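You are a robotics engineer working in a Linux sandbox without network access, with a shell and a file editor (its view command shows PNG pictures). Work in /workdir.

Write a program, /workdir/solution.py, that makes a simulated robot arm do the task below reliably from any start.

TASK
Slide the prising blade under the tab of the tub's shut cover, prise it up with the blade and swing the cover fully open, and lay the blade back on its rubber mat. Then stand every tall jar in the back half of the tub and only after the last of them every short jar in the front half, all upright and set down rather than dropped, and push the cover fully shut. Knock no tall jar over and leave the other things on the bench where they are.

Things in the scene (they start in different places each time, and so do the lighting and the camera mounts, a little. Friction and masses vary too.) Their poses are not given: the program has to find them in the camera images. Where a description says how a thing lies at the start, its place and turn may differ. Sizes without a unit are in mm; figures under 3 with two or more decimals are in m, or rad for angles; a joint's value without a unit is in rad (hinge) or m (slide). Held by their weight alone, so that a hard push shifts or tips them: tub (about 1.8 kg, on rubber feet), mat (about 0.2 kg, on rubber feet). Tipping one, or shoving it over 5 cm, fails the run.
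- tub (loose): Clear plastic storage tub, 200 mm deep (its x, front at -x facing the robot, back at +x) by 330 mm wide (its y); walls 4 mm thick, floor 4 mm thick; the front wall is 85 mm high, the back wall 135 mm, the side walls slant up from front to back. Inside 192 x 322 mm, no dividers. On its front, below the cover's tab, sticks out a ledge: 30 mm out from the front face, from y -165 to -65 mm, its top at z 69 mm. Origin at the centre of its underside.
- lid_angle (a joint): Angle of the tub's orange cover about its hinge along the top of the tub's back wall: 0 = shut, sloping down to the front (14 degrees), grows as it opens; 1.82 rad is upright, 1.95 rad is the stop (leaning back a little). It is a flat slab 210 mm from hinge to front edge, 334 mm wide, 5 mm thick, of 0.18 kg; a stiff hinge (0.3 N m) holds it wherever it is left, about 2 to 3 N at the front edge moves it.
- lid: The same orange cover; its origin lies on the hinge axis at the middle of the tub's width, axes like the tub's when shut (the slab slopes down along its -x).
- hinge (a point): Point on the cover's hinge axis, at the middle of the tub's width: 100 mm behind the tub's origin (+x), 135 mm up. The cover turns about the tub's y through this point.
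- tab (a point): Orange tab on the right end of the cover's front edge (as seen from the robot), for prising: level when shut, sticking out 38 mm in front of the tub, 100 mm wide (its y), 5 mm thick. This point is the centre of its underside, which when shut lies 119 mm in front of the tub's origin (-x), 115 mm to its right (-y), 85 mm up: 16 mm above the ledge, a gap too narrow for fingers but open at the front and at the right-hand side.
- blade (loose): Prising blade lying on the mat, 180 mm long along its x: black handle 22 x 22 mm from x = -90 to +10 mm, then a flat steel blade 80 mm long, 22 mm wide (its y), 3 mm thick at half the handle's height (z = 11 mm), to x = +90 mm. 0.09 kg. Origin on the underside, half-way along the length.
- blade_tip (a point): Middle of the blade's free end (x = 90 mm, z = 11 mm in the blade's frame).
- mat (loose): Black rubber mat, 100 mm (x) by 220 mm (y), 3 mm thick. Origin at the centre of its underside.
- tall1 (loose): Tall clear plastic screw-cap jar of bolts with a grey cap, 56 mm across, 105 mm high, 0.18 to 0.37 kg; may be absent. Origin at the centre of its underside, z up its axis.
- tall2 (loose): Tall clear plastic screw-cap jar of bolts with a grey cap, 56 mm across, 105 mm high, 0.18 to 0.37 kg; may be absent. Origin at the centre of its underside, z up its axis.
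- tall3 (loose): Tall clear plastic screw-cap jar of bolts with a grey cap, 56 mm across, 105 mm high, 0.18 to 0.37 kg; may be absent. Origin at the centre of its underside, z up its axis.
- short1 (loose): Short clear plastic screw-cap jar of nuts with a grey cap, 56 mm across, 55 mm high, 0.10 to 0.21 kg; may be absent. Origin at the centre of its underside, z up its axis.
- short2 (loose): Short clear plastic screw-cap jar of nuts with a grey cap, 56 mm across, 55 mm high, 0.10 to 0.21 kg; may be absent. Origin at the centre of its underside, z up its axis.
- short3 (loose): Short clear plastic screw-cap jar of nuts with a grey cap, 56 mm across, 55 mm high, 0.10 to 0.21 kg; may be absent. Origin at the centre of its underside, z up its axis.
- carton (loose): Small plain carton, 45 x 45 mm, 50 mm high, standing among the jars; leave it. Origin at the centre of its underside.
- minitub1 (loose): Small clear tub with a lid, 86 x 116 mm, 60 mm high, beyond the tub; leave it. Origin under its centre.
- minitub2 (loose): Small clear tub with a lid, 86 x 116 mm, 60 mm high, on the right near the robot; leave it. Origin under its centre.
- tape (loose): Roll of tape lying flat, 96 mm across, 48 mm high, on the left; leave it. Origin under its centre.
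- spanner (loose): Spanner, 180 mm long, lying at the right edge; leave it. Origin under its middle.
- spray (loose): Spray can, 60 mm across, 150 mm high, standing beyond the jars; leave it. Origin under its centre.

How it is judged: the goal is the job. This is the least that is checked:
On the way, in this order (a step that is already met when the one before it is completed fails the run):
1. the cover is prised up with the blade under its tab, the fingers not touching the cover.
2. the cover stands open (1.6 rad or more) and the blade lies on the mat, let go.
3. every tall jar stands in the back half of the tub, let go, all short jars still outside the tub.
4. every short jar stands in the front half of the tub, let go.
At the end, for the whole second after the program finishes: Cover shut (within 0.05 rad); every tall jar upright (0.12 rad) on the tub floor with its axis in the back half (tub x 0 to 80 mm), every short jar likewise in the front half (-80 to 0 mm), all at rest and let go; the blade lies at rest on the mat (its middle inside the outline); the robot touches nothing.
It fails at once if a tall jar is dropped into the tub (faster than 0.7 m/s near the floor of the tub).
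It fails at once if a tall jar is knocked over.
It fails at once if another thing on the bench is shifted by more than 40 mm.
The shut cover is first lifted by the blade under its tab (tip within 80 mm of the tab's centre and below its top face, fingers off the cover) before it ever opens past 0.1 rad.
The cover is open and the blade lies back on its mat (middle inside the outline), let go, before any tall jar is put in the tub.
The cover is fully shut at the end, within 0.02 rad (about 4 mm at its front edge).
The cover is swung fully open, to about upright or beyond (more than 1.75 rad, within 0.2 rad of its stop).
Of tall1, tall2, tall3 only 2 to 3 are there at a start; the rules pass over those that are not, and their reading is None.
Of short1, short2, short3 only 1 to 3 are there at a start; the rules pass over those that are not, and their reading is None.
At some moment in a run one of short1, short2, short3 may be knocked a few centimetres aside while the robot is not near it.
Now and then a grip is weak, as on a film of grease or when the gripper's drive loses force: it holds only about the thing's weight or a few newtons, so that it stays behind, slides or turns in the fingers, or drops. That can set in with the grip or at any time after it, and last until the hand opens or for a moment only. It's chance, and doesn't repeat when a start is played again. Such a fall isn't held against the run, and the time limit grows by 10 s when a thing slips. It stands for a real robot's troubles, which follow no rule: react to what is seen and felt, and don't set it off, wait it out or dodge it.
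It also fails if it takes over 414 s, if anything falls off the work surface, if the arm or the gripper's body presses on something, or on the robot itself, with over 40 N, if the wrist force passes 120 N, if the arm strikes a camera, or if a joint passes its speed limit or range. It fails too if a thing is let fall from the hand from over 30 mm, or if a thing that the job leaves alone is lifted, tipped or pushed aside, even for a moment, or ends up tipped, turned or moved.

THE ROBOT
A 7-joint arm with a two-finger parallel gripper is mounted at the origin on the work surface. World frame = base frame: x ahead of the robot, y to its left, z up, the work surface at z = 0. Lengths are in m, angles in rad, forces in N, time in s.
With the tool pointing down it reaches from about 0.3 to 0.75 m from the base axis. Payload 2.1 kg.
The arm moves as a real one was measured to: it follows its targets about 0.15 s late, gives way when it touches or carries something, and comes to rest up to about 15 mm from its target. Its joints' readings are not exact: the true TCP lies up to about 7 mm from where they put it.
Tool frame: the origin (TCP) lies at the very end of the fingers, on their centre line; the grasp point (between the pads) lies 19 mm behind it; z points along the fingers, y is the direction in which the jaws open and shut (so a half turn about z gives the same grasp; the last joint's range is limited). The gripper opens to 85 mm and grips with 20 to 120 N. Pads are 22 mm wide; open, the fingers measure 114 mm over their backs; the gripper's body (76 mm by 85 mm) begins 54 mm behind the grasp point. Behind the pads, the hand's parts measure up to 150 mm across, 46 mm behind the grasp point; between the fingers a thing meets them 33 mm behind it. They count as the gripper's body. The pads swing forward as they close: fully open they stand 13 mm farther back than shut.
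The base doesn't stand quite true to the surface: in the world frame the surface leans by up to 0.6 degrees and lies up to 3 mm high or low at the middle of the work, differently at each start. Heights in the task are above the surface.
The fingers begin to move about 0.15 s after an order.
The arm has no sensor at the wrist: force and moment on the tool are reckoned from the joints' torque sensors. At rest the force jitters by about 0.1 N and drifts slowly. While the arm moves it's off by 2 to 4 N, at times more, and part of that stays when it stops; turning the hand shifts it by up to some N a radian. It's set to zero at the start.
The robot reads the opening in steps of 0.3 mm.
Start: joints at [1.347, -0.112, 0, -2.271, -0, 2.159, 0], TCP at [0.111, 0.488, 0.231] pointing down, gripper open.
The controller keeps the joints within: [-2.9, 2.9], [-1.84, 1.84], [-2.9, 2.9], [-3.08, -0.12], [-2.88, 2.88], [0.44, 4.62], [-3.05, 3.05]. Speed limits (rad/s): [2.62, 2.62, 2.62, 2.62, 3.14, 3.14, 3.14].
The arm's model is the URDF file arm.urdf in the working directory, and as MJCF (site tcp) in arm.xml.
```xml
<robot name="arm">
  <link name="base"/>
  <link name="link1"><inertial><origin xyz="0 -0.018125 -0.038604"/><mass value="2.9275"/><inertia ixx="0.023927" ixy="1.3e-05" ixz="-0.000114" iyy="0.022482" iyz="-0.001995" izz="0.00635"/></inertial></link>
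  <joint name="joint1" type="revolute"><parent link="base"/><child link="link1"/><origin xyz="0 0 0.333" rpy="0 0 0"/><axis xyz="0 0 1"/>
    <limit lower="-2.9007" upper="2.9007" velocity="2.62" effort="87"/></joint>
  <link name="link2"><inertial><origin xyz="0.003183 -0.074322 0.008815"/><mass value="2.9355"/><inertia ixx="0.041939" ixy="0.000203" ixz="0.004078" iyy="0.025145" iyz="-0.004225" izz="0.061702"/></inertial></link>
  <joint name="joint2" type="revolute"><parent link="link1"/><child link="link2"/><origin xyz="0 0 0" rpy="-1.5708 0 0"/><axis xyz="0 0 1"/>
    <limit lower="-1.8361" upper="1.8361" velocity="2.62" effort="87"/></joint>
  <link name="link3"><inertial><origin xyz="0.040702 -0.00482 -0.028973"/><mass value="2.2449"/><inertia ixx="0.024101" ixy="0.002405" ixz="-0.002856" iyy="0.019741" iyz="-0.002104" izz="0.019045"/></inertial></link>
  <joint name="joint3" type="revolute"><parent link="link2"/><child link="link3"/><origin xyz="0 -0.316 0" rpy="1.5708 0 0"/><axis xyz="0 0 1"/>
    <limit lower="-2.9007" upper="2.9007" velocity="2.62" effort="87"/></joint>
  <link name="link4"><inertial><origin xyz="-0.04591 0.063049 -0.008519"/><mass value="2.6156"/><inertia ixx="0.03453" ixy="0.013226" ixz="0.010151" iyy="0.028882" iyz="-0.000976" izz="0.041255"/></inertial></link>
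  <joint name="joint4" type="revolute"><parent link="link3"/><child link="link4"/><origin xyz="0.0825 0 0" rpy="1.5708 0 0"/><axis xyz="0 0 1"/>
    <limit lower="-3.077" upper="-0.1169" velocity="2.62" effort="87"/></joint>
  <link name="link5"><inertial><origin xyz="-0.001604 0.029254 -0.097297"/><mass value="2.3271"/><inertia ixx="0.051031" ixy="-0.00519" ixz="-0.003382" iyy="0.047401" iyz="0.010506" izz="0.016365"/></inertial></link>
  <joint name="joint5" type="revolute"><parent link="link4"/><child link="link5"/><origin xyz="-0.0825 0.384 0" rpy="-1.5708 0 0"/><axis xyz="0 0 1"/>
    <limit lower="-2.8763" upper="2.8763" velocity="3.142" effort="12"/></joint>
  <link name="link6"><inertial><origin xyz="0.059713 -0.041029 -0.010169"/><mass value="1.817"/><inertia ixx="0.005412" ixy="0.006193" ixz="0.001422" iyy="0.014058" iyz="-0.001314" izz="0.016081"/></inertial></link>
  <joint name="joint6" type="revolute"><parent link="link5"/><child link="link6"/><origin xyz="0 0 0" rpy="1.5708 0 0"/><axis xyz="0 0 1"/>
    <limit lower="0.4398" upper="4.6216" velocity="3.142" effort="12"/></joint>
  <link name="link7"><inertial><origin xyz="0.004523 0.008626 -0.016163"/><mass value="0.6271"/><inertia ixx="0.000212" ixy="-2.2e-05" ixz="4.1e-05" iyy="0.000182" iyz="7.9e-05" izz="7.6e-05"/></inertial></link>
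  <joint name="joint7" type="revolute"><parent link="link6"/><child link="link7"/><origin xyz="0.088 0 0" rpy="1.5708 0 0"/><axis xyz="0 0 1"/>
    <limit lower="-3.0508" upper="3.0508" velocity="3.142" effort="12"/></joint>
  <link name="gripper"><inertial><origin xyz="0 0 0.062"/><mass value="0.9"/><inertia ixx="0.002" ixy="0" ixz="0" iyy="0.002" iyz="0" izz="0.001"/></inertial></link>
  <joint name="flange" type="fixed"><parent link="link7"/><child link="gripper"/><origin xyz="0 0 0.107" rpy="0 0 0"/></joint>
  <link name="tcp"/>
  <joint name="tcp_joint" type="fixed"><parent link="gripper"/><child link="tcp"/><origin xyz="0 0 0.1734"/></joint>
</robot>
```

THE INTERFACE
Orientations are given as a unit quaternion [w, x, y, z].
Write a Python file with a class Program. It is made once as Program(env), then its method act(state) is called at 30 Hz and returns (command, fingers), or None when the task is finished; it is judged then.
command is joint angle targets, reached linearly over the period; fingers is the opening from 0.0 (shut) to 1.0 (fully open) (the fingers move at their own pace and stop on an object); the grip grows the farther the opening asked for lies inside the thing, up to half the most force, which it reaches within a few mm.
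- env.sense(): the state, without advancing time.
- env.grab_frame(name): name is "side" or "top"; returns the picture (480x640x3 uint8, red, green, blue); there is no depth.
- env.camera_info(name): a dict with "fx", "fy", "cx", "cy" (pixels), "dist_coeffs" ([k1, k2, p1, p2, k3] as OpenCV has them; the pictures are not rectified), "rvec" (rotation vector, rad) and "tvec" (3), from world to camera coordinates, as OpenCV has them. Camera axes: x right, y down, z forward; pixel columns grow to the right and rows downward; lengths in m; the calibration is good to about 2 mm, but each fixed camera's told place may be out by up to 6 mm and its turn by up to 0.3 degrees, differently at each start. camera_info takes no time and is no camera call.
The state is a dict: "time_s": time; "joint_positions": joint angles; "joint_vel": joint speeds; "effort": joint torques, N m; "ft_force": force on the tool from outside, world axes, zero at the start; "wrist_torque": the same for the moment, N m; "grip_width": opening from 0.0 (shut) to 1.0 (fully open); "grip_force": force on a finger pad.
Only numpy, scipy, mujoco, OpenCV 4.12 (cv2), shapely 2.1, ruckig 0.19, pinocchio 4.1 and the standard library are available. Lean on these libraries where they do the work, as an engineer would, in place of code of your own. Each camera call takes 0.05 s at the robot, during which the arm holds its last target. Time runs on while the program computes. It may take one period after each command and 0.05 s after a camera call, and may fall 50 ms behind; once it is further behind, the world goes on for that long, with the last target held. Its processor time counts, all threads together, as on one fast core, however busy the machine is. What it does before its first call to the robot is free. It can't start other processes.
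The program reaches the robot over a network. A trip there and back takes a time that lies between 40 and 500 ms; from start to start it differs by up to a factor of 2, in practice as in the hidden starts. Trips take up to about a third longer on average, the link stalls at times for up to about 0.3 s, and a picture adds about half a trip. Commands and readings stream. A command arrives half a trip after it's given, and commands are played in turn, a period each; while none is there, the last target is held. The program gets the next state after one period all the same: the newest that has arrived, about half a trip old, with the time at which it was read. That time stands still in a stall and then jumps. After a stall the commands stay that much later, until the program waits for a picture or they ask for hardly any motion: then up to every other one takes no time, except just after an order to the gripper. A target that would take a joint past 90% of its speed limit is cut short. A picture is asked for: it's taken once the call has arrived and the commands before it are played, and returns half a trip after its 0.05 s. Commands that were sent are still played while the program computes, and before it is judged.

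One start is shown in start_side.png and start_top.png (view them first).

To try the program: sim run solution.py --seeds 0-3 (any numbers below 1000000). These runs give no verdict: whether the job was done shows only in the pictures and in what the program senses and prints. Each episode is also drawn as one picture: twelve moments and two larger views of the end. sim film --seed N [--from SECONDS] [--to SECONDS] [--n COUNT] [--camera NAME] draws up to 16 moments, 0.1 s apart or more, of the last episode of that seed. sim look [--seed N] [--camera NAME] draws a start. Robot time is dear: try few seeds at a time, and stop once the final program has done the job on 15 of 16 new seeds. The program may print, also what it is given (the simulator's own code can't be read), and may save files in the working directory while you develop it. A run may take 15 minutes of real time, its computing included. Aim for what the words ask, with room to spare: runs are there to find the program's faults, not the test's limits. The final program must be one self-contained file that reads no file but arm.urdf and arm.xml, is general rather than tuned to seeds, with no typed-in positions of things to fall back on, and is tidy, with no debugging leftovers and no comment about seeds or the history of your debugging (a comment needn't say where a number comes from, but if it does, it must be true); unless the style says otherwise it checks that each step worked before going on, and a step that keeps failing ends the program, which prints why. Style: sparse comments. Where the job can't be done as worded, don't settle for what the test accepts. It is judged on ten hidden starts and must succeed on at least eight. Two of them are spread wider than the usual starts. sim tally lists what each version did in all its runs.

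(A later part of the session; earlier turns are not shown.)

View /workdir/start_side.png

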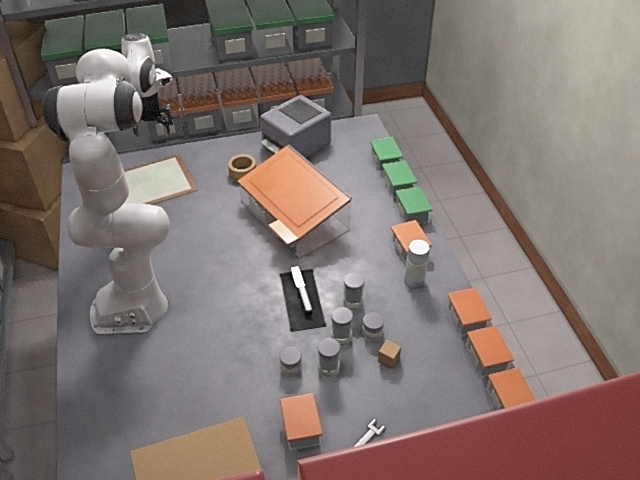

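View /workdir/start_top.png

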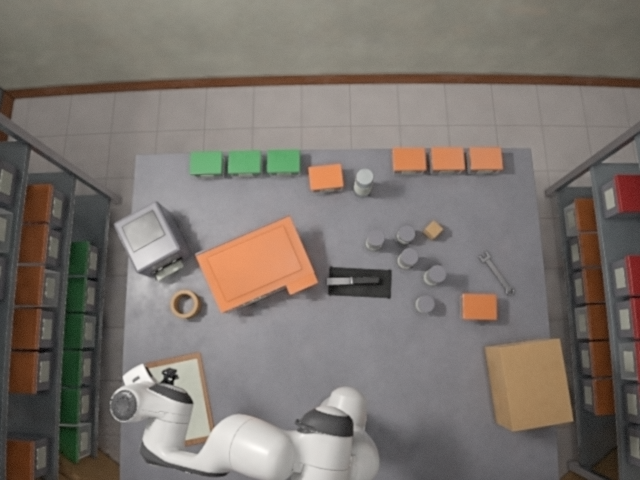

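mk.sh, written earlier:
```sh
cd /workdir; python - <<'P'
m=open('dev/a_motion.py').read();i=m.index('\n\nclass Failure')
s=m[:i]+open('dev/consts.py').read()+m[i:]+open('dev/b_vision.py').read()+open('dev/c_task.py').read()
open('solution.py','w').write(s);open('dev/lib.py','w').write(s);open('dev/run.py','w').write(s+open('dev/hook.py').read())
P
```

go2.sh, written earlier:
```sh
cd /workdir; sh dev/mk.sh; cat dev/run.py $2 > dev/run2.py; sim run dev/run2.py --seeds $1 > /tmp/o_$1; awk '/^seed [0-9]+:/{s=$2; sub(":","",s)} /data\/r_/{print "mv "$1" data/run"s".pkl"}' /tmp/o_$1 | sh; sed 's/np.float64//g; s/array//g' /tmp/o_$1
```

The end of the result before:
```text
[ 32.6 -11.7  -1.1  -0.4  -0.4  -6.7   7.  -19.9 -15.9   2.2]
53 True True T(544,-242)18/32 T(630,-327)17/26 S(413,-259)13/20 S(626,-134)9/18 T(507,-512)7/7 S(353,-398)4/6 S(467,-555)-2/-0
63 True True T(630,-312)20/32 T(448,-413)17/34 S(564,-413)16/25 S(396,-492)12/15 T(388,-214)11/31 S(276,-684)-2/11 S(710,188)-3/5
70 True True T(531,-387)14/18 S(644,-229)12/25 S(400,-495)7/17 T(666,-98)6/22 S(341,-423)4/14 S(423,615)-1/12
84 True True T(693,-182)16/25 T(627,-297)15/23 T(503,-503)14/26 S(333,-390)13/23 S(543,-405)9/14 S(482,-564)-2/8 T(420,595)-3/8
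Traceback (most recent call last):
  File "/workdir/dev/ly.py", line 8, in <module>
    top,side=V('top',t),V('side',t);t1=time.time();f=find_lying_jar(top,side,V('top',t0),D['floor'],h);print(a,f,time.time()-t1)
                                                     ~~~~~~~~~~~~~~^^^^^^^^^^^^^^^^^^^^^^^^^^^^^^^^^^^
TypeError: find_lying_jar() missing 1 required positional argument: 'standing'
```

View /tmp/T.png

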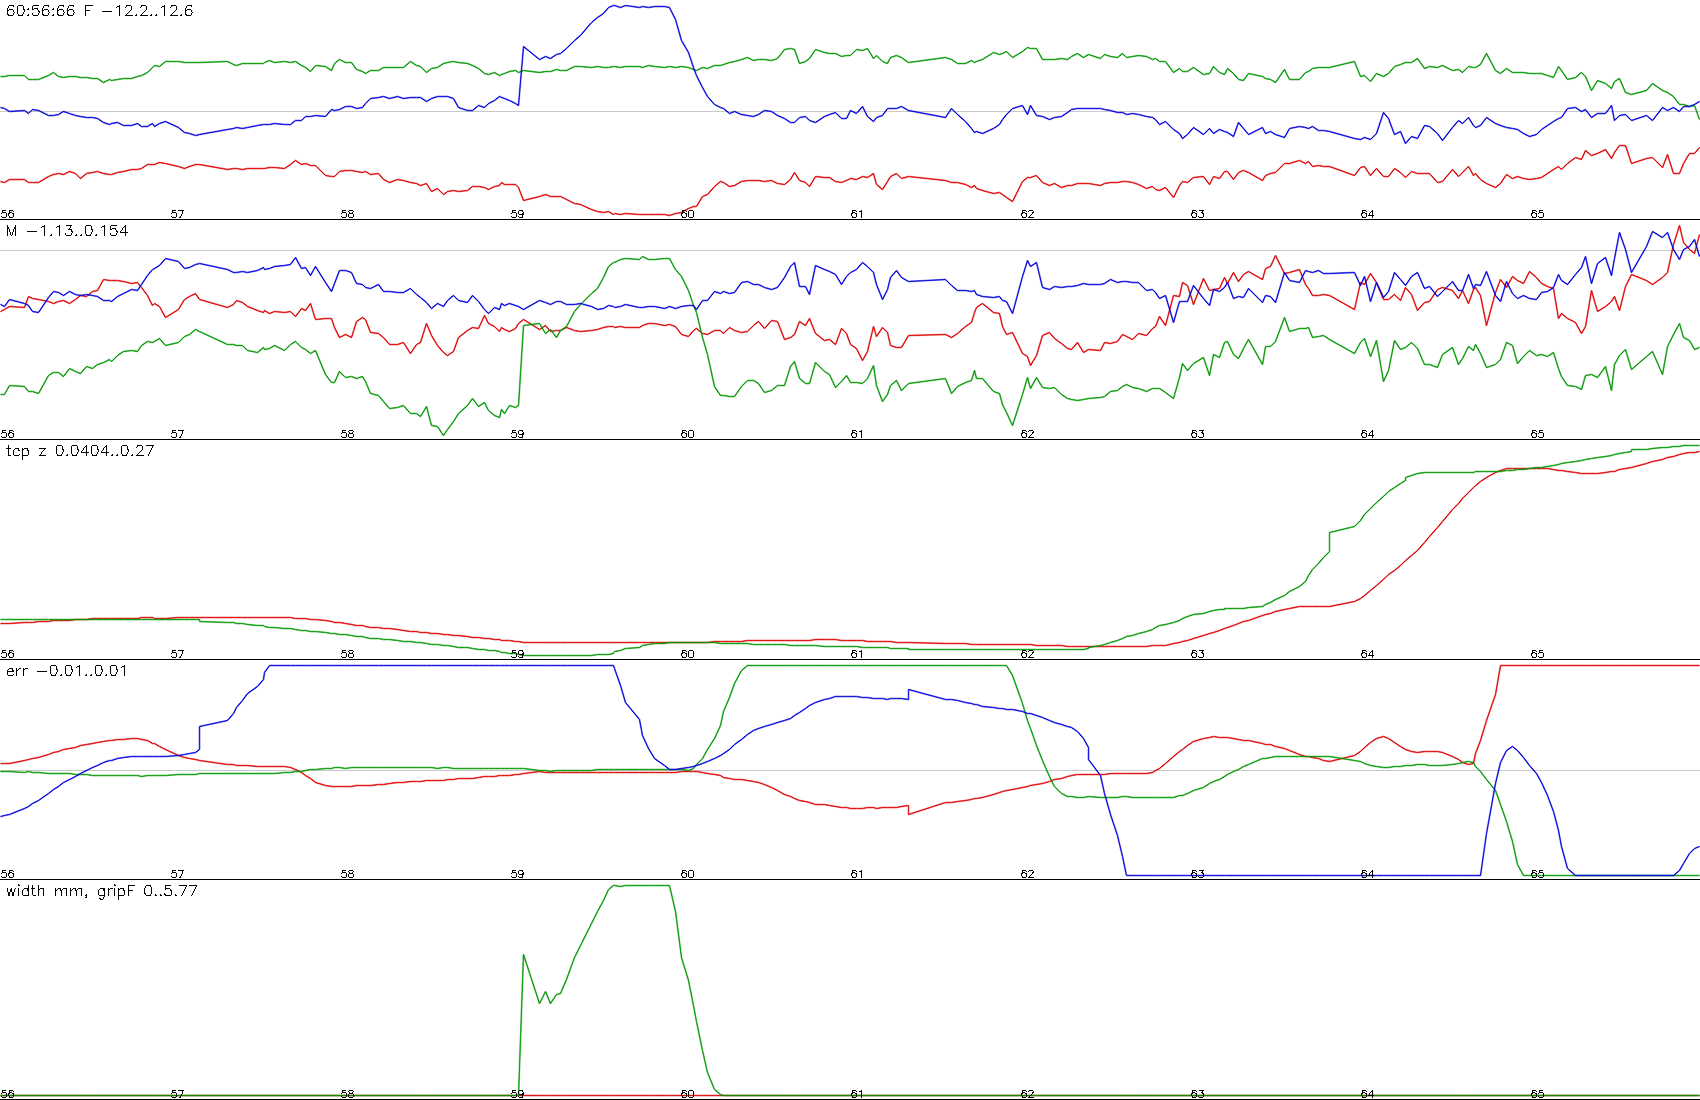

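```bash
cd /workdir && sed -i "s/D\['floor'\],h);/D['floor'],h,[]);/" dev/ly.py; export OMP_NUM_THREADS=1;  python dev/ly.py 58:81:100:T 59:79:99:T 59:119:139:T 59:199:219:T 60:34:49:T 61:36:53:T 61:91:109:S 61:91:235:S 61:91:142:S 60:131:148:S 53:114:146:T  53:243:273:S; python -c "
import cv2;a=cv2.imread('/tmp/T.png');cv2.imwrite('/tmp/T.png',a[:,-1800:])"
```

View /tmp/T.png

```text
lying 1077 2.604228155507675
58:81:100:T [ 0.48  0.04  0.03 -0.38] 0.8447027206420898
lying 997 3.758116814188338
59:79:99:T [ 0.43 -0.26  0.03 -0.86] 0.879875659942627
lying 1803 3.9109871120609103
59:119:139:T [ 0.56  0.32  0.03 -0.7 ] 1.8945133686065674
lying 1629 3.3117013029112137
59:199:219:T [0.54 0.04 0.03 0.3 ] 1.876408576965332
lying 1116 3.3499288952941626
60:34:49:T [ 0.57 -0.08  0.03  0.14] 1.1409194469451904
lying 2082 3.7884450045353386
61:36:53:T [ 0.39  0.09  0.02 -0.58] 1.1955969333648682
lying 651 2.851634203965371
61:91:109:S [ 0.34 -0.08  0.02 -1.18] 0.6133599281311035
lying 521 3.136756550273501
61:91:235:S [ 0.4  -0.37  0.02  2.42] 0.6050004959106445
lying 445 1.838482626962361
61:91:142:S None 0.49567508697509766
lying 1102 1.9204480339811387
60:131:148:S None 0.7401731014251709
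lying 1473 2.095990890460933
53:114:146:T None 0.9732315540313721
lying 513 2.1639088059950082
53:243:273:S None 0.4739522933959961
```

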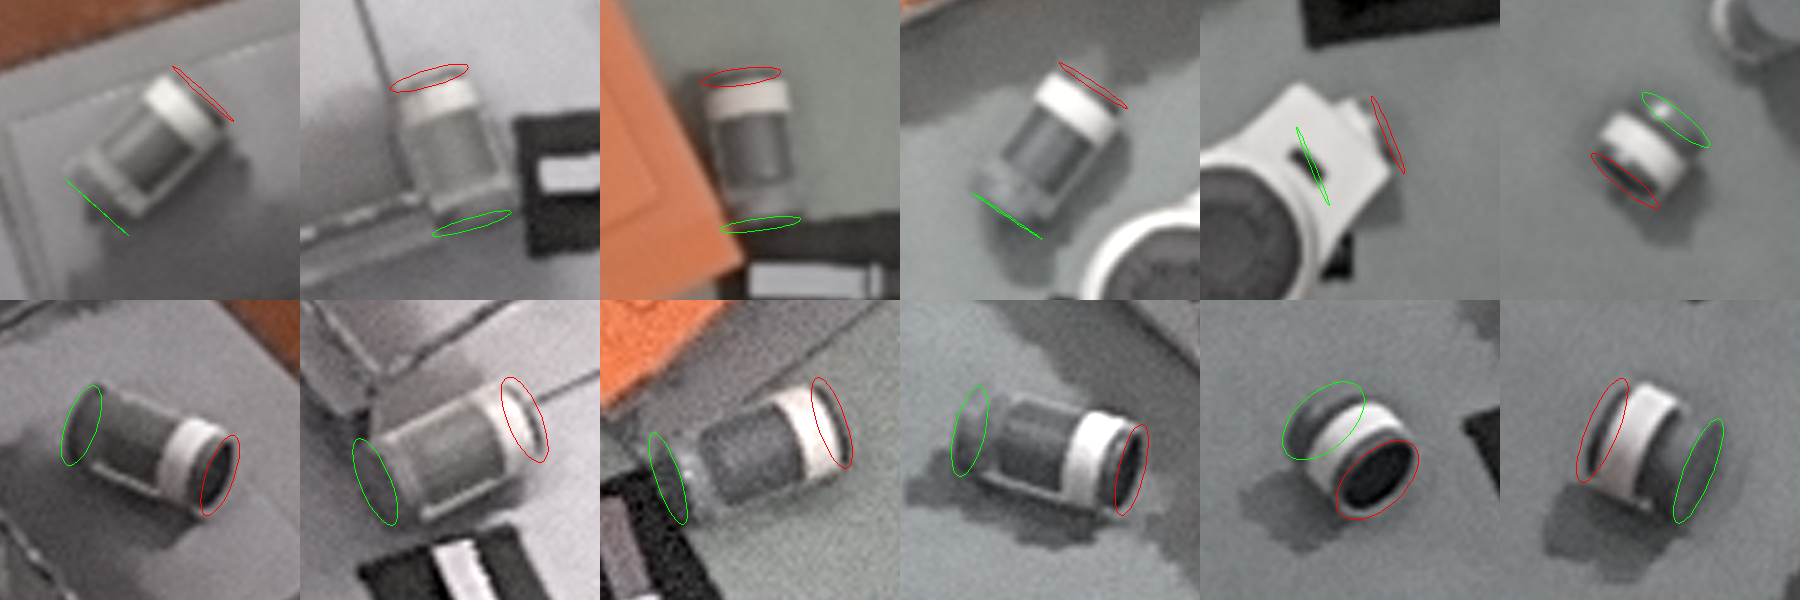

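```bash
cd /workdir && python - <<'P'
def rep(a,b,n=1):
    global t
    assert t.count(a)>=1,a
    t=t.replace(a,b)
t=open('dev/b_vision.py').read()
rep('''    centre, yaw, score = search(centre + np.pad(grid(0.006, 0.001), ((0, 0), (0, 1))), yaw + np.linspace(-0.2, 0.2, 11))
''','''    for reach, turn in ((0.01, 0.4), (0.004, 0.12)):
        centre, yaw, score = search(centre + np.pad(grid(reach, reach / 5), ((0, 0), (0, 1))), yaw + np.linspace(-turn, turn, 9))
''')
open('dev/b_vision.py','w').write(t)
t=open('dev/drop2.py').read()
i=t.index("            if s.n==1");j=t.index("        s.k+=")
t=t[:i]+"            if s.n==1 and h[1]>-.08:s.drop=True\n"+t[j:]
open('dev/drop2.py','w').write(t)
P
sh dev/mk.sh; OMP_NUM_THREADS=1 python dev/ly.py 58:81:100:T; sh dev/go2.sh 62-63 dev/drop2.py | cut -c1-200 | grep -v weak/lost
```

```text
lying 1077 3.886873036777052
58:81:100:T [ 0.48  0.05  0.03 -0.71] 0.8334271907806396
seed 62: stopped at 191.07 s: the arm or the gripper's body pressed on something with over 40 N (arm wrist1 on tub_c11) (191.07 s, 13.11 s of it while the program computed)
  peaks (forces smoothed over 0.04 s; joint_speed as a share of its limit): {'wrist_N': 15.52, 'joint_speed': 0.47}
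  printed:
    data/r_5471810.pkl
    18 calibrate  (([-8.3, 10.6, 10.6,  4.2, 18.6, -3.1,  0. ]), ([0.122, 0.04 , 0.195, 0.028, 0.203, 0.442, 0.207, 0.096, 0.205]))
    31 feel_bench  ((-2.9), ([ 0.516,  0.235, -0.   ,  0.323]), 'T(567,-335)18 T(497,-429)18 S(610,-119)15 T(422,-270)9')
    42 take_blade True (BladeGrip(along=-0.025, turn=0, tilt=0, height=(0.0036382191889799166)), (0.6), (20.6))
    54 insert_blade True 
    63 prise  0.75
    74 lay_blade  7.5
    78 look  ('1.884', 'T(567,-336)20 T(498,-429)20 S(598,-154)18 T(423,-269)13')
    89 take_jar True ((54.6), 63)
    93 carry_jar False 
    96 stand_jar False (([52.5, 80. , 73. ]), (-62.5))
    98 look  ('1.883', 'S(598,-153)18 T(498,-431)17 T(423,-271)14')
    lying 1932 2.939412927981029
    114 roll_jar  
    116 look  ('1.883', 'S(598,-154)21 T(498,-430)17 T(422,-270)13')
    lying 1627 3.3480154164369873
    132 roll_jar  
    134 look  ('1.883', 'S(598,-154)20 T(498,-431)16 T(422,-270)13')
    lying 1636 3.195003284897
    151 roll_jar  
    153 look  ('1.883', 'S(597,-154)19 T(497,-431)17 T(422,-269)12')
    lying 1792 3.8344306336035574
    168 roll_jar  
    170 look  ('1.883', 'S(597,-154)19 T(497,-431)17 T(423,-270)12 T(536,9)-4')
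    lying 1559 3.9879009668028687
seed 63: ran (104.32 s, 5.42 s of it while the program computed)
  peaks (forces smoothed over 0.04 s; joint_speed as a share of its limit): {'wrist_N': 13.16, 'joint_speed': 0.46}
  printed:
    data/r_5492176.pkl
    19 calibrate  (([-8.8,  9.7, 10. ,  6. , 19.8, -2. ,  0. ]), ([0.177, 0.14 , 0.081, 0.251, 0.272, 0.113, 0.067, 0.119, 0.214]))
    31 feel_bench  ((2.8), ([ 0.449,  0.361, -0.   ,  0.375]), 'T(534,-414)16 T(638,-137)14 T(409,-361)12 S(357,-291)11 S(466,-488)11 S(489,-308)10 T(408,-644)-3 S(481,-570)-3')
    43 take_blade True (BladeGrip(along=-0.012, turn=0, tilt=0, height=(0.003865514071726365)), (2.9), (20.9))
    55 insert_blade True 
    63 prise  1.0
    76 lay_blade  9.9
    79 look  ('1.872', 'T(534,-413)17 T(637,-135)16 S(357,-292)15 S(465,-487)14 T(406,-362)13 S(445,-321)1 S(412,-661)-3 S(272,-597)-3 S(480,-575)-4')
    92 take_jar True ((54.3), 64)
    96 carry_jar False 
    99 stand_jar False (([52.5, 80. , 73. ]), (-66.0))
    100 look  ('1.872', 'S(466,-487)15 S(357,-291)15 T(406,-362)15 T(637,-136)11 S(446,-323)2 T(410,-645)-4 S(483,-572)-4')
    lying 2037 4.231684369028838
    Stopped: there is no way to reach the fallen jar.
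    END 100
seed 62 drawn, picture: /workdir/pics/film_117_62.png
seed 63 drawn, picture: /workdir/pics/film_117_63.png
2 run
mv: cannot stat 'data/r_5471810.pkl': No such file or directory
```

```bash
cd /workdir && sim film --seed 62 --from 175 --to 191 --n 9 --camera side; python dev/z.py 63 .4 .1 79 100
```

View /tmp/Z.png

```bash
cd /workdir && cp $(ls -t pics/part_*_62.png | head -1) /tmp/F.png
```

View /tmp/F.png

```text
picture: /workdir/pics/part_3_62.png
```

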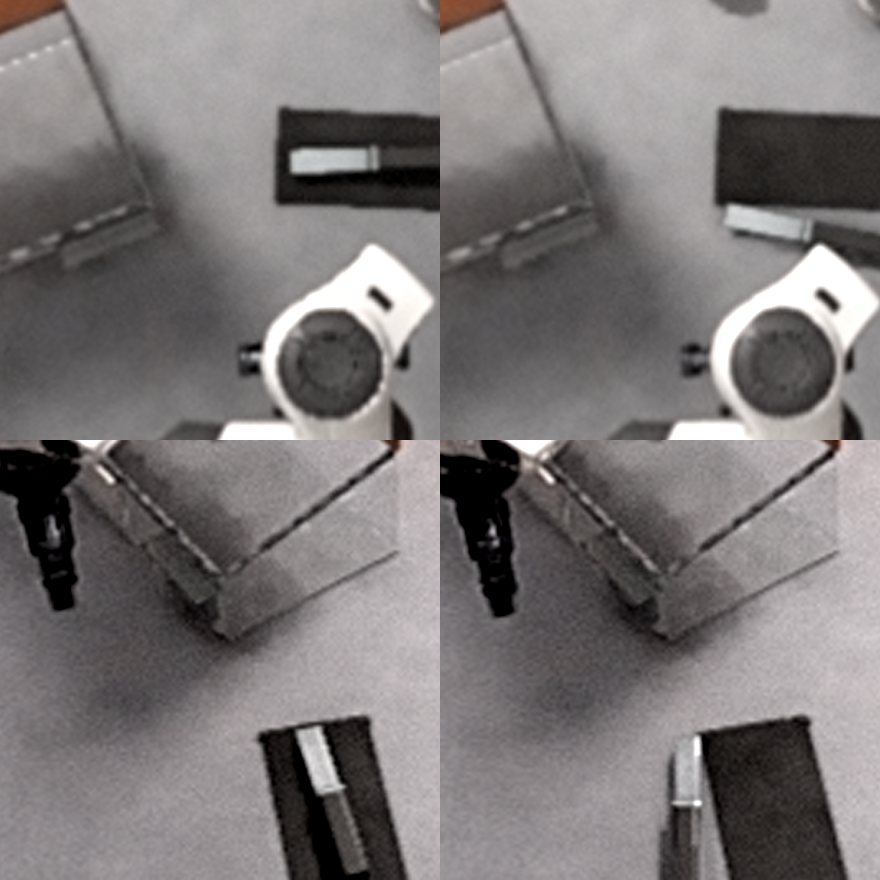

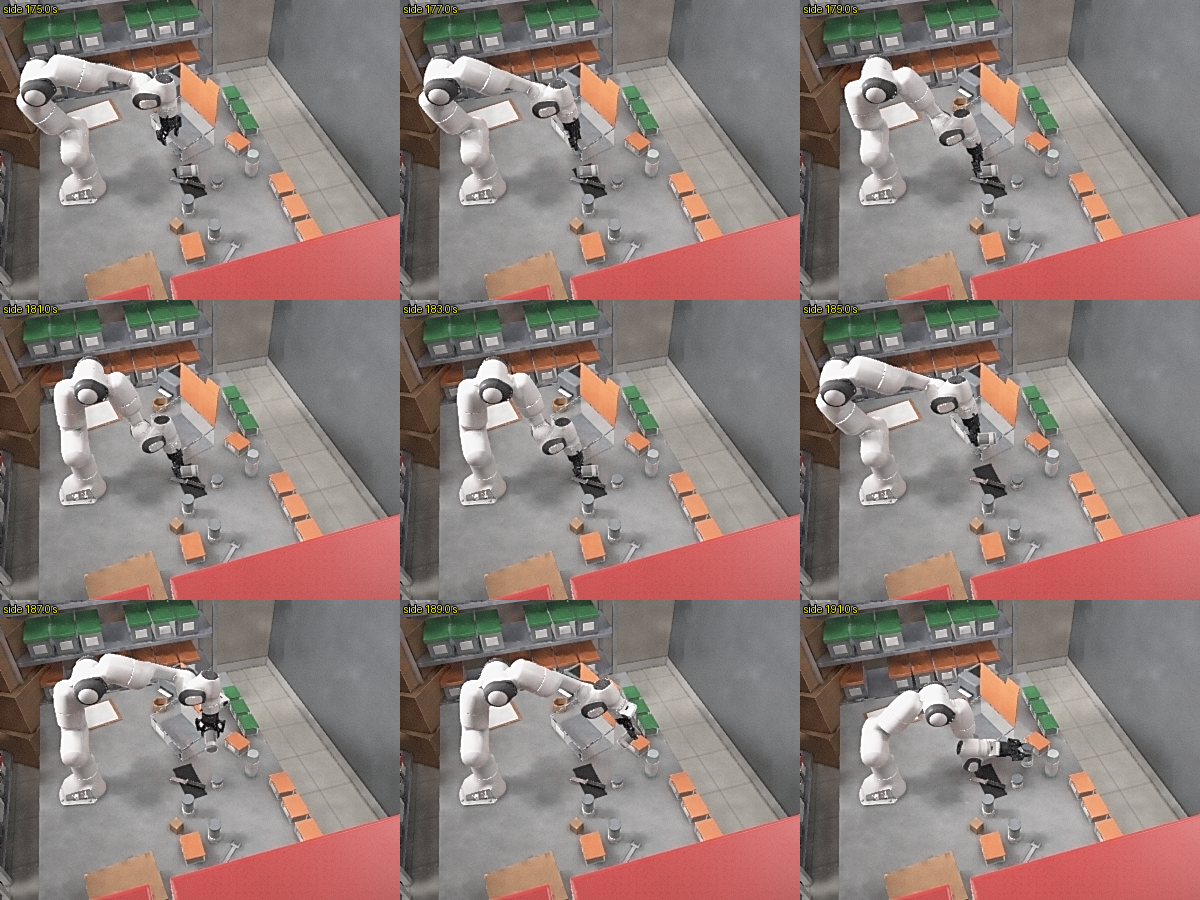

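```bash
cd /workdir && python - <<'P'
def rep(a,b,n=1):
    global t
    assert t.count(a)>=1,a
    t=t.replace(a,b)
t=open('dev/a_motion.py').read()
i=t.index("    def reaches(self, hand):");j=t.index("class Robot")
t=t[:i]+'''    def reaches(self, hand):
        turn = azimuth(hand)
        try:
            self.ik(hand, np.array([turn, 0.3, 0, -2.1, 0, 2.4, turn - hand[3]]))
        except Failure:
            return False
        return True

    def forearm(self):
        """Points from the wrist toward the elbow, for the pose last solved."""
        wrist, elbow = (self.data.body(name).xpos for name in ("link6", "link4"))
        return wrist + np.outer([0, 0.2, 0.4], elbow - wrist)


'''+t[j:]
open('dev/a_motion.py','w').write(t)
t=open('dev/c_task.py').read()
rep('''    def best(self, options, merit, hands, what):
        """The option of greatest merit whose hand poses can all be reached."""
        for option in sorted(options, key=merit, reverse=True):
            if all(self.robot.kin.reaches(hand) for hand in hands(option)):
                return option
        raise Failure(f"there is no way to reach {what}")
''','''    def best(self, options, merit, hands, what, avoid=None):
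        """The option of greatest merit whose hand poses can all be reached, with the forearm clear of avoid."""
        kin = self.robot.kin

        def clear():
            return avoid is None or clearance([(shapely.Point(p[:2]).buffer(0.125), p[2] - 0.065) for p in kin.forearm()], avoid) > 0

        for option in sorted(options, key=merit, reverse=True):
            if all(kin.reaches(hand) and clear() for hand in hands(option)):
                return option
        raise Failure(f"there is no way to reach {what}")
''')
rep('(-0.65, -0.5, -0.35, -0.2) if height == TALL else (-0.65, -0.5, -0.35)','(-0.65, -0.5, -0.35) if height == TALL else (-0.65, -0.5)')
rep('column, "the fallen jar")','column, "the fallen jar", obstacles)')
rep('column, "a free spot on the bench")','column, "a free spot on the bench", obstacles)')
rep("np.linspace(hand[2] - 0.022, TURNING_HEIGHT, 5)","np.linspace(hand[2] - 0.02, TURNING_HEIGHT, 5)")
rep('''        for _ in range(5):
            standing''','''        for _ in range(6):
            standing''')
i=t.index("    def open_cover(self):");j=t.index("    # The jars")
t=t[:i]+'''    def blade_on_mat(self):
        self.blade = find_blade_on_mat(self.top, self.mat)
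        return self.blade is not None and (np.abs(local(self.blade[:3], self.mat)[:2]) < [0.04, 0.08]).all()

    def use_blade(self, prising):
        """Pick the blade up, prise the cover open if asked to, and lay the blade on its mat."""
        if self.blade is None:
            prising = False
            yield from self.seek_blade()
        grip, slant = self.plan_prising()
        if (yield from self.take_blade(grip)):
            if prising and (yield from self.insert_blade(grip, slant)):
                yield from self.prise(grip, slant)
            yield from self.lay_blade(grip)
        else:
            yield from self.robot.jaws(BLADE_OPENING)
        yield from self.look()

    def open_cover(self):
        for _ in range(5):
            yield from self.use_blade(self.angle < 1.8)
            if self.blade_on_mat() and self.angle >= 1.8:
                return
        raise Failure("the cover could not be opened and the blade laid back")

    def check_blade(self):
        """A falling jar may have knocked the blade off its mat."""
        for _ in range(2):
            if self.blade_on_mat():
                return
            yield from self.use_blade(False)
        if not self.blade_on_mat():
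            raise Failure("the blade does not lie on its mat")

'''+t[j:]
rep("        yield from self.shut_cover()\n","        yield from self.shut_cover()\n        yield from self.check_blade()\n")
open('dev/c_task.py','w').write(t)
P
sh dev/mk.sh; OMP_NUM_THREADS=1 python dev/dry2.py 1; OMP_NUM_THREADS=1 python dev/dry.py | cut -c1-200
```

```text
0 0.105 [ 0.66 -0.15  0.03 -0.48] False roll t 12 q5 0.02 q4 -2.82
1 0.055 [ 0.62 -0.07  0.03  0.31] False roll t 12 q5 0.02 q4 -2.82
2 0.105 [0.36 0.2  0.03 0.24] False FAIL there is no way to reach the fallen jar q5 0.01 q4 -2.82
3 0.055 [ 0.46  0.23  0.03 -1.24] True roll t 11 q5 0.02 q4 -2.82
4 0.105 [ 0.42 -0.19  0.03  1.57] False [-1.57 -0.35] [ 0.64 -0.06  0.08 -0.1   1.22] 31 t 26 q5 0.38 q4 -2.82
5 0.055 [ 0.44 -0.01  0.03  3.02] False [-0.12 -0.65] [0.61 0.   0.03 0.   0.92] 16 t 26 q5 0.02 q4 -2.82
6 0.105 [ 0.44 -0.27  0.03  2.95] False roll t 12 q5 0.02 q4 -2.82
7 0.055 [ 0.36  0.02  0.03 -0.26] False FAIL there is no way to reach the fallen jar q5 0.01 q4 -2.82
8 0.105 [0.37 0.11 0.03 2.22] False FAIL there is no room to stand the fallen jar up q5 0.01 q4 -2.82
9 0.055 [0.52 0.01 0.03 1.59] False [-1.55 -0.65] [ 0.44 -0.37  0.03 -0.7   0.92] 26 t 28 q5 0.77 q4 -2.82
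10 0.105 [ 0.44 -0.39  0.03  0.92] False roll t 12 q5 0.02 q4 -2.82
11 0.055 [0.36 0.14 0.03 2.63] False roll t 12 q5 0.02 q4 -2.92
12 0.105 [ 0.62 -0.35  0.03  2.05] False FAIL there is no way to reach the fallen jar q5 0.01 q4 -2.82
13 0.055 [ 0.4  -0.1   0.03 -1.15] False [ 1.99 -0.65] [ 0.61 -0.03  0.03 -0.05  0.92] 45 t 28 q5 1.66 q4 -2.82
14 0.105 [ 0.35 -0.19  0.03 -0.5 ] False FAIL there is no way to reach the fallen jar q5 0.01 q4 -2.82
15 0.055 [ 0.38  0.11  0.03 -0.75] False FAIL there is no room to stand the fallen jar up q5 0.01 q4 -2.82
16 0.105 [0.64 0.11 0.03 1.95] False [-1.19 -0.5 ] [ 0.7  -0.07  0.08 -0.1   1.07] 30 t 26 q5 0.42 q4 -2.82
17 0.055 [ 0.46  0.03  0.03 -1.91] False roll t 11 q5 0.02 q4 -2.82
18 0.105 [ 0.37 -0.19  0.03  1.65] False [-1.49 -0.35] [ 0.64 -0.06  0.08 -0.1   1.22] 63 t 26 q5 0.35 q4 -2.82
19 0.055 [ 0.58 -0.3   0.03 -0.78] False [ 2.36 -0.5 ] [ 0.46 -0.31  0.03 -0.6   1.07] 26 t 29 q5 0.66 q4 -2.88
20 0.105 [0.54 0.27 0.03 1.42] True [-1.72 -0.35] [ 0.51 -0.48  0.08 -0.75  1.22] 14 t 30 q5 0.61 q4 -2.82
21 0.055 [ 0.47 -0.04  0.03 -0.83] False roll t 12 q5 0.02 q4 -2.82
22 0.105 [ 0.39 -0.24  0.03 -1.36] False [ 1.78 -0.65] [ 0.53 -0.5   0.08 -0.75  0.92] 66 t 27 q5 1.72 q4 -2.82
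23 0.055 [ 0.45 -0.15  0.03  0.48] False [-2.66 -0.65] [ 0.68 -0.17  0.03 -0.25  0.92] 16 t 28 q5 1.70 q4 -2.82
0 -0.025 0.0 0.00 slant 1.00 room 75 49@48,80/6 88@48,-80/6 18@-45,80/6 [ 7.  9. 18. 10. 24. 22. 24. 16.] q5 0.17 q4 -2.90
1 -0.040 0.0 0.00 slant 0.75 room 26 57@48,80/6 20@48,-80/6 23@-45,80/6 17@-45,-80/6 19@-45,0/6 [ 7.  9. 20. 10. 24. 23. 24. 22. 22. 16.] q5 0.11 q4 -2.92
2 -0.025 0.0 0.00 slant 1.00 room 94 52@48,80/6 32@48,-80/6 92@-45,80/6 [ 7.  9. 18. 10. 24. 23. 24. 16.] q5 0.18 q4 -2.92
3 -0.025 3.1 0.00 slant 1.00 room 42 33@48,80/6 26@48,-80/6 49@-45,80/6 118@-45,-80/6 33@-45,-0/6 [ 7.  9. 20. 10. 23. 23. 24. 22. 22. 16.] q5 0.18 q4 -2.92
4 -0.025 0.0 0.00 slant 0.50 room 53 22@48,80/6 88@48,-80/6 35@-45,80/6 [ 7.  9. 19. 10. 24. 22. 23. 17.] q5 0.15 q4 -2.93
5 -0.025 0.0 0.00 slant 0.50 room 67 19@48,80/6 45@48,-80/6 17@-45,80/6 32@-45,-80/6 23@-45,-0/6 [ 7.  9. 18. 10. 24. 23. 23. 23. 23. 17.] q5 0.15 q4 -2.97
6 -0.025 0.0 0.00 slant 0.50 room 22 18@48,80/6 63@48,-80/6 16@-45,80/6 14@-45,-80/6 [ 7.  9. 18. 10. 24. 22. 21. 22. 17.] q5 0.08 q4 -2.82
7 -0.025 0.0 0.00 slant 1.00 room 24 85@48,80/6 19@48,-80/6 36@48,0/6 88@-45,80/6 17@-45,-80/6 [ 7.  9. 18. 10. 23. 23. 23. 23. 23. 16.] q5 0.18 q4 -2.93
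```

```bash
cd /workdir && sed -i 's/for point in points if not self.in_tub(point)\]/for point in points if point[1] > -0.4 and not self.in_tub(point)]/' dev/c_task.py; sed -i '/print("lying"/d' dev/b_vision.py; sh dev/mk.sh; python - <<'P'
import pickle,sys;sys.path.insert(0,'dev')
from off import *
S=pickle.load(open('data/scenes.pkl','rb'))+pickle.load(open('data/scenes2.pkl','rb'))
T=np.array([s[0] for s in S]);M=np.array([s[1] for s in S]);B=np.array([s[2] for s in S])
for n,A in(('tub',T),('mat',M)):print(n,A.min(0),A.max(0))
r=np.hypot(*T.T[:2]);az=np.arctan2(T[:,1],T[:,0]);print(r.min(),r.max(),az.min(),az.max(),(T[:,3]-az).min(),(T[:,3]-az).max())
t=open('dev/dry.py').read()
t=t.replace("for s,(tub,mat,b,jars,spray,cl) in enumerate(S[:8]):\n","""rng=np.random.default_rng(int(sys.argv[1]))
for s,(tub,mat,b,jars,spray,cl) in enumerate(S[int(sys.argv[1])::4]):
    cl=[c for c in cl if not c.intersects(footprint(tub,[-.08,.08],[-.14,.14]))]
    r=rng.choice([.52,.68]);az=rng.choice([.15,.45,.8]);tub=np.r_[r*heading(az),az+rng.choice([-.45,.4])];print('%.2f %.2f %.2f'%(r,az,tub[3]-az),end=' ')
    F=footprint(tub,[-.16,.12],[-.2,.2]);cl=[c for c in cl if not c.intersects(F)];jars=[j for j in jars if not F.buffer(.04).contains(shapely.Point(j.base[:2]))]
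""")
open('dev/dry3.py','w').write(t)
P
for i in 0 1 2 3; do OMP_NUM_THREADS=1 python dev/dry3.py $i > /tmp/d$i 2>&1 & done; wait; cat /tmp/d[0-3] | cut -c1-220
```

```text
tub [ 0.46  0.08 -0.    0.25] [0.62 0.34 0.   0.5 ]
mat [ 0.39 -0.24 -0.   -0.02] [ 0.58 -0.02 -0.    3.11]
0.529502302522672 0.6275996978704584 0.13453551771777555 0.6284517499205124 -0.2679193740268101 0.2473509978842334
0.68 0.45 0.40 0 -0.025 0.0 0.00 slant 0.00 room 83 49@48,80/6 88@48,-80/6 18@-45,80/6 FAIL the hand pose [0.7  0.4  0.4  0.45 0.25] is out of reach [ 7.  9. 18. 11. 24. 23. 24.] q5 0.13 q4 -2.84
0.52 0.15 -0.45 1  FAIL there is no room to grip the blade [7.] q5 0.02 q4 -2.89
0.52 0.15 -0.45 2  FAIL there is no way to reach the blade and the tab [7.] q5 0.02 q4 -2.89
0.68 0.45 0.40 3 -0.025 0.0 0.00 slant 0.00 room 52 54@48,80/6 50@48,-80/6 39@-45,80/6 24@-45,-80/6 25@-45,-0/6 FAIL the hand pose [0.7  0.4  0.4  0.45 0.25] is out of reach [ 7.  9. 18. 11. 23. 24. 24. 23. 24.] q5 0.13 
0.68 0.45 0.40 4 -0.025 0.0 0.00 slant 0.00 room 85 93@48,80/6 21@48,-80/6 12@48,-0/6 86@-45,80/6 37@-45,-80/6 FAIL the hand pose [0.7  0.4  0.4  0.45 0.25] is out of reach [ 7.  9. 19. 11. 24. 24. 24. 23. 22.] q5 0.30 q
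0.68 0.45 0.40 5 -0.025 0.0 0.00 slant 0.00 room 98 69@48,80/6 19@48,-80/6 17@-45,80/6 17@-45,-80/6 40@-45,-0/6 FAIL the hand pose [0.7  0.4  0.4  0.45 0.25] is out of reach [ 7.  9. 19. 11. 23. 23. 23. 23. 23.] q5 0.13 
0.68 0.80 -0.45 6 -0.025 0.0 0.00 slant 0.50 room 98 17@48,80/6 24@48,-80/6 40@48,-0/6 16@-45,80/6 FAIL the hand pose [0.61 0.53 0.4  0.8  0.25] is out of reach [ 8.  9. 19. 11. 26. 24. 24. 25.] q5 0.22 q4 -2.83
0.68 0.80 -0.45 7 -0.025 0.0 0.00 slant 0.50 room 77 38@48,80/6 49@48,-80/6 35@-45,80/6 75@-45,-80/6 FAIL the hand pose [0.61 0.53 0.4  0.8  0.25] is out of reach [ 8. 10. 19. 11. 24. 25. 25. 23.] q5 0.18 q4 -2.83
0.52 0.80 0.40 8 -0.025 0.0 0.00 slant 0.50 room 118 34@48,80/6 25@48,-80/6 17@-45,80/6 103@-45,-80/6 15@-45,-0/6 [ 8.  9. 20. 11. 24. 24. 23. 23. 24. 17.] q5 0.26 q4 -2.91
0.52 0.80 0.40 9 -0.025 3.1 0.00 slant 0.50 room 47 12@48,80/6 19@48,-80/6 58@-45,80/6 [ 8.  9. 19. 11. 25. 24. 24. 17.] q5 0.26 q4 -2.91
0.68 0.15 -0.45 10 -0.025 0.0 0.00 slant 0.50 room 28 16@48,80/6 23@48,-80/6 26@-45,80/6 100@-45,-80/6 FAIL the hand pose [0.81 0.06 0.4  0.15 0.25] is out of reach [ 7.  9. 19. 11. 25. 23. 23. 23.] q5 0.18 q4 -2.83
0.68 0.15 0.40 11 -0.025 0.0 0.00 slant 0.00 room 87 25@48,80/6 12@48,-80/6 150@48,0/6 FAIL the hand pose [0.79 0.18 0.4  0.15 0.25] is out of reach [ 7.  9. 20. 11. 23. 24. 23.] q5 0.13 q4 -2.84
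0.52 0.45 0.40 0 -0.040 0.0 0.00 slant 0.50 room 26 57@48,80/6 20@48,-80/6 23@-45,80/6 17@-45,-80/6 19@-45,-0/6 [ 7.  9. 20. 11. 23. 23. 24. 22. 22. 16.] q5 0.26 q4 -2.91
0.68 0.15 -0.45 1 -0.025 0.0 0.00 slant 0.50 room 62 19@48,80/6 45@48,-80/6 17@-45,80/6 32@-45,-80/6 FAIL the hand pose [0.81 0.06 0.4  0.15 0.25] is out of reach [ 7. 11. 19. 11. 25. 23. 23. 23.] q5 0.18 q4 -2.85
0.68 0.80 -0.45 2 -0.025 0.0 0.00 slant 0.50 room 89 56@48,80/6 56@48,-80/6 20@-45,80/6 FAIL the hand pose [0.61 0.53 0.4  0.8  0.25] is out of reach [ 8.  9. 19. 11. 25. 24. 24.] q5 0.23 q4 -2.84
0.52 0.80 -0.45 3  FAIL there is no way to reach the blade and the tab [8.] q5 0.02 q4 -2.89
0.52 0.80 -0.45 4  FAIL there is no way to reach the blade and the tab [8.] q5 0.02 q4 -2.89
0.52 0.45 0.40 5 -0.025 3.1 0.00 slant 0.50 room 39 12@48,80/6 31@48,-80/6 22@-45,80/6 [ 7.  9. 18. 10. 25. 22. 22. 16.] q5 0.26 q4 -2.91
0.52 0.15 0.40 6 -0.012 0.0 -0.25 slant 0.25 room 10 27@48,80/6 40@48,-80/6 10@-45,80/6 35@-45,-80/6 [ 7.  9. 19. 10. 22. 22. 22. 21. 16.] q5 0.49 q4 -2.91
0.68 0.80 0.40 7 -0.025 0.0 0.00 slant 0.00 room 47 68@48,80/6 29@48,-80/6 49@48,-0/6 58@-45,80/6 35@-45,-80/6 FAIL the hand pose [0.52 0.62 0.4  0.8  0.25] is out of reach [ 8.  9. 19. 11. 25. 24. 24. 25. 24.] q5 0.13 q
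0.68 0.15 -0.45 8  FAIL there is no room to grip the blade [7.] q5 0.02 q4 -2.50
0.68 0.15 -0.45 9 -0.055 0.0 0.00 slant 0.50 room 21 71@48,80/6 25@48,-80/6 41@-45,80/6 FAIL the hand pose [0.81 0.06 0.4  0.15 0.25] is out of reach [ 7.  9. 19. 11. 23. 24. 24.] q5 0.18 q4 -2.92
0.52 0.45 0.40 10 -0.012 3.1 0.00 slant 0.50 room 17 83@48,80/6 19@48,-80/6 52@48,-0/6 73@-45,80/6 [ 7.  9. 18. 10. 22. 23. 24. 22. 16.] q5 0.26 q4 -2.91
0.52 0.45 -0.45 11  FAIL there is no way to reach the blade and the tab [8.] q5 0.02 q4 -2.89
0.68 0.15 -0.45 0 -0.025 0.0 0.00 slant 0.50 room 48 53@48,80/6 92@-45,80/6 FAIL the hand pose [0.81 0.06 0.4  0.15 0.25] is out of reach [ 7. 11. 19. 11. 24. 24.] q5 0.18 q4 -2.83
0.52 0.45 0.40 1 -0.025 3.1 0.00 slant 0.50 room 22 18@48,80/6 65@48,-80/6 74@-45,80/6 14@-45,-80/6 [ 7.  9. 18. 10. 24. 22. 22. 22. 16.] q5 0.26 q4 -2.91
0.52 0.15 -0.45 2  FAIL there is no way to reach the blade and the tab [7.] q5 0.02 q4 -2.89
0.68 0.80 0.40 3 -0.025 0.0 0.00 slant 0.00 room 58 37@48,80/6 25@48,-80/6 25@48,-0/6 18@-45,80/6 35@-45,-80/6 98@-45,-0/6 FAIL the hand pose [0.52 0.62 0.4  0.8  0.25] is out of reach [ 8.  9. 19. 11. 24. 24. 25. 24. 24
0.68 0.15 0.40 4 -0.025 0.0 0.00 slant 0.00 room 25 25@48,80/6 48@48,-80/6 12@48,0/6 63@-45,80/6 FAIL the hand pose [0.79 0.18 0.4  0.15 0.25] is out of reach [ 7.  8. 18. 10. 23. 23. 24. 23.] q5 0.13 q4 -2.83
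0.52 0.45 -0.45 5  FAIL there is no way to reach the blade and the tab [8.] q5 0.02 q4 -2.89
0.52 0.45 -0.45 6  FAIL there is no way to reach the blade and the tab [8.] q5 0.02 q4 -2.89
0.68 0.15 -0.45 7 -0.012 0.0 -0.25 slant 0.50 room 4 31@48,80/6 43@48,-80/6 23@-45,80/6 FAIL the hand pose [0.81 0.06 0.4  0.15 0.25] is out of reach [ 7.  8. 19. 11. 23. 22. 24.] q5 0.58 q4 -2.82
0.68 0.45 0.40 8 -0.025 0.0 0.00 slant 0.00 room 74 52@48,80/6 17@48,-80/6 40@-45,80/6 FAIL the hand pose [0.7  0.4  0.4  0.45 0.25] is out of reach [ 7.  9. 19. 11. 23. 25. 23.] q5 0.13 q4 -2.82
0.68 0.80 -0.45 9 -0.025 0.0 0.00 slant 0.50 room 40 12@48,80/6 19@48,-80/6 58@-45,80/6 83@-45,-80/6 FAIL the hand pose [0.61 0.53 0.4  0.8  0.25] is out of reach [ 8.  9. 19. 11. 25. 25. 24. 24.] q5 0.23 q4 -2.84
0.52 0.45 0.40 10 -0.025 3.1 0.00 slant 0.50 room 73 27@48,80/6 25@48,-80/6 23@48,-0/6 50@-45,80/6 20@-45,-80/6 [ 7.  9. 18. 10. 23. 24. 24. 22. 22. 16.] q5 0.26 q4 -2.91
0.68 0.80 0.40 11 -0.025 0.0 0.00 slant 0.00 room 51 33@48,80/6 34@48,-80/6 49@48,-0/6 27@-45,80/6 24@-45,-80/6 FAIL the hand pose [0.52 0.62 0.4  0.8  0.25] is out of reach [ 8.  9. 20. 11. 25. 24. 25. 24. 25.] q5 0.13 
0.68 0.15 -0.45 0 -0.025 0.0 0.00 slant 0.50 room 0 33@48,80/6 49@-45,80/6 118@-45,-80/6 33@-45,0/6 FAIL the hand pose [0.81 0.06 0.4  0.15 0.25] is out of reach [ 7.  9. 19. 11. 23. 24. 22. 23.] q5 0.18 q4 -2.83
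0.52 0.15 0.40 1  FAIL there is no room to grip the blade [7.] q5 0.02 q4 -2.91
0.68 0.45 -0.45 2 -0.025 0.0 0.00 slant 0.50 room 20 38@48,80/6 52@48,-80/6 28@-45,80/6 FAIL the hand pose [0.75 0.29 0.4  0.45 0.25] is out of reach [ 8.  9. 19. 11. 24. 24. 23.] q5 0.18 q4 -2.86
0.52 0.15 -0.45 3  FAIL there is no way to reach the blade and the tab [7.] q5 0.02 q4 -2.89
0.68 0.45 -0.45 4 -0.025 0.0 0.00 slant 0.50 room 83 71@48,80/6 46@48,-80/6 61@48,0/6 32@-45,80/6 FAIL the hand pose [0.75 0.29 0.4  0.45 0.25] is out of reach [ 8.  9. 19. 11. 24. 24. 23. 24.] q5 0.22 q4 -2.87
0.52 0.80 0.40 5 -0.025 3.1 0.00 slant 0.50 room 74 16@48,80/6 23@48,-80/6 49@48,-0/6 18@-45,80/6 134@-45,-80/6 [ 8.  9. 18. 11. 25. 24. 25. 24. 23. 17.] q5 0.26 q4 -2.91
0.52 0.15 -0.45 6  FAIL there is no room to grip the blade [7.] q5 0.02 q4 -2.89
0.52 0.80 0.40 7 -0.025 0.0 0.00 slant 0.50 room 57 12@48,80/6 32@48,-80/6 35@48,-0/6 19@-45,80/6 37@-45,-80/6 82@-45,-0/6 [ 8.  9. 20. 11. 24. 24. 24. 24. 22. 23. 17.] q5 0.26 q4 -2.91
0.52 0.45 0.40 8 -0.025 3.1 0.00 slant 0.50 room 73 23@48,80/6 44@48,-80/6 78@-45,80/6 75@-45,-80/6 44@-45,-0/6 [ 7.  9. 18. 11. 24. 23. 22. 22. 23. 16.] q5 0.26 q4 -2.91
0.68 0.15 0.40 9 -0.025 0.0 0.00 slant 0.00 room 6 21@48,80/6 18@48,-80/6 19@48,0/6 35@-45,80/6 74@-45,-80/6 FAIL the hand pose [0.79 0.18 0.4  0.15 0.25] is out of reach [ 7.  9. 20. 10. 23. 23. 23. 22. 23.] q5 0.15 q4 
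0.68 0.80 0.40 10 -0.025 0.0 0.00 slant 0.00 room 89 43@48,80/6 12@48,-80/6 19@48,-0/6 41@-45,80/6 28@-45,-80/6 107@-45,-0/6 FAIL the hand pose [0.52 0.62 0.4  0.8  0.25] is out of reach [ 8.  9. 20. 11. 24. 26. 26. 24. 
0.52 0.15 0.40 11  FAIL there is no room to grip the blade [7.] q5 0.02 q4 -2.91
```

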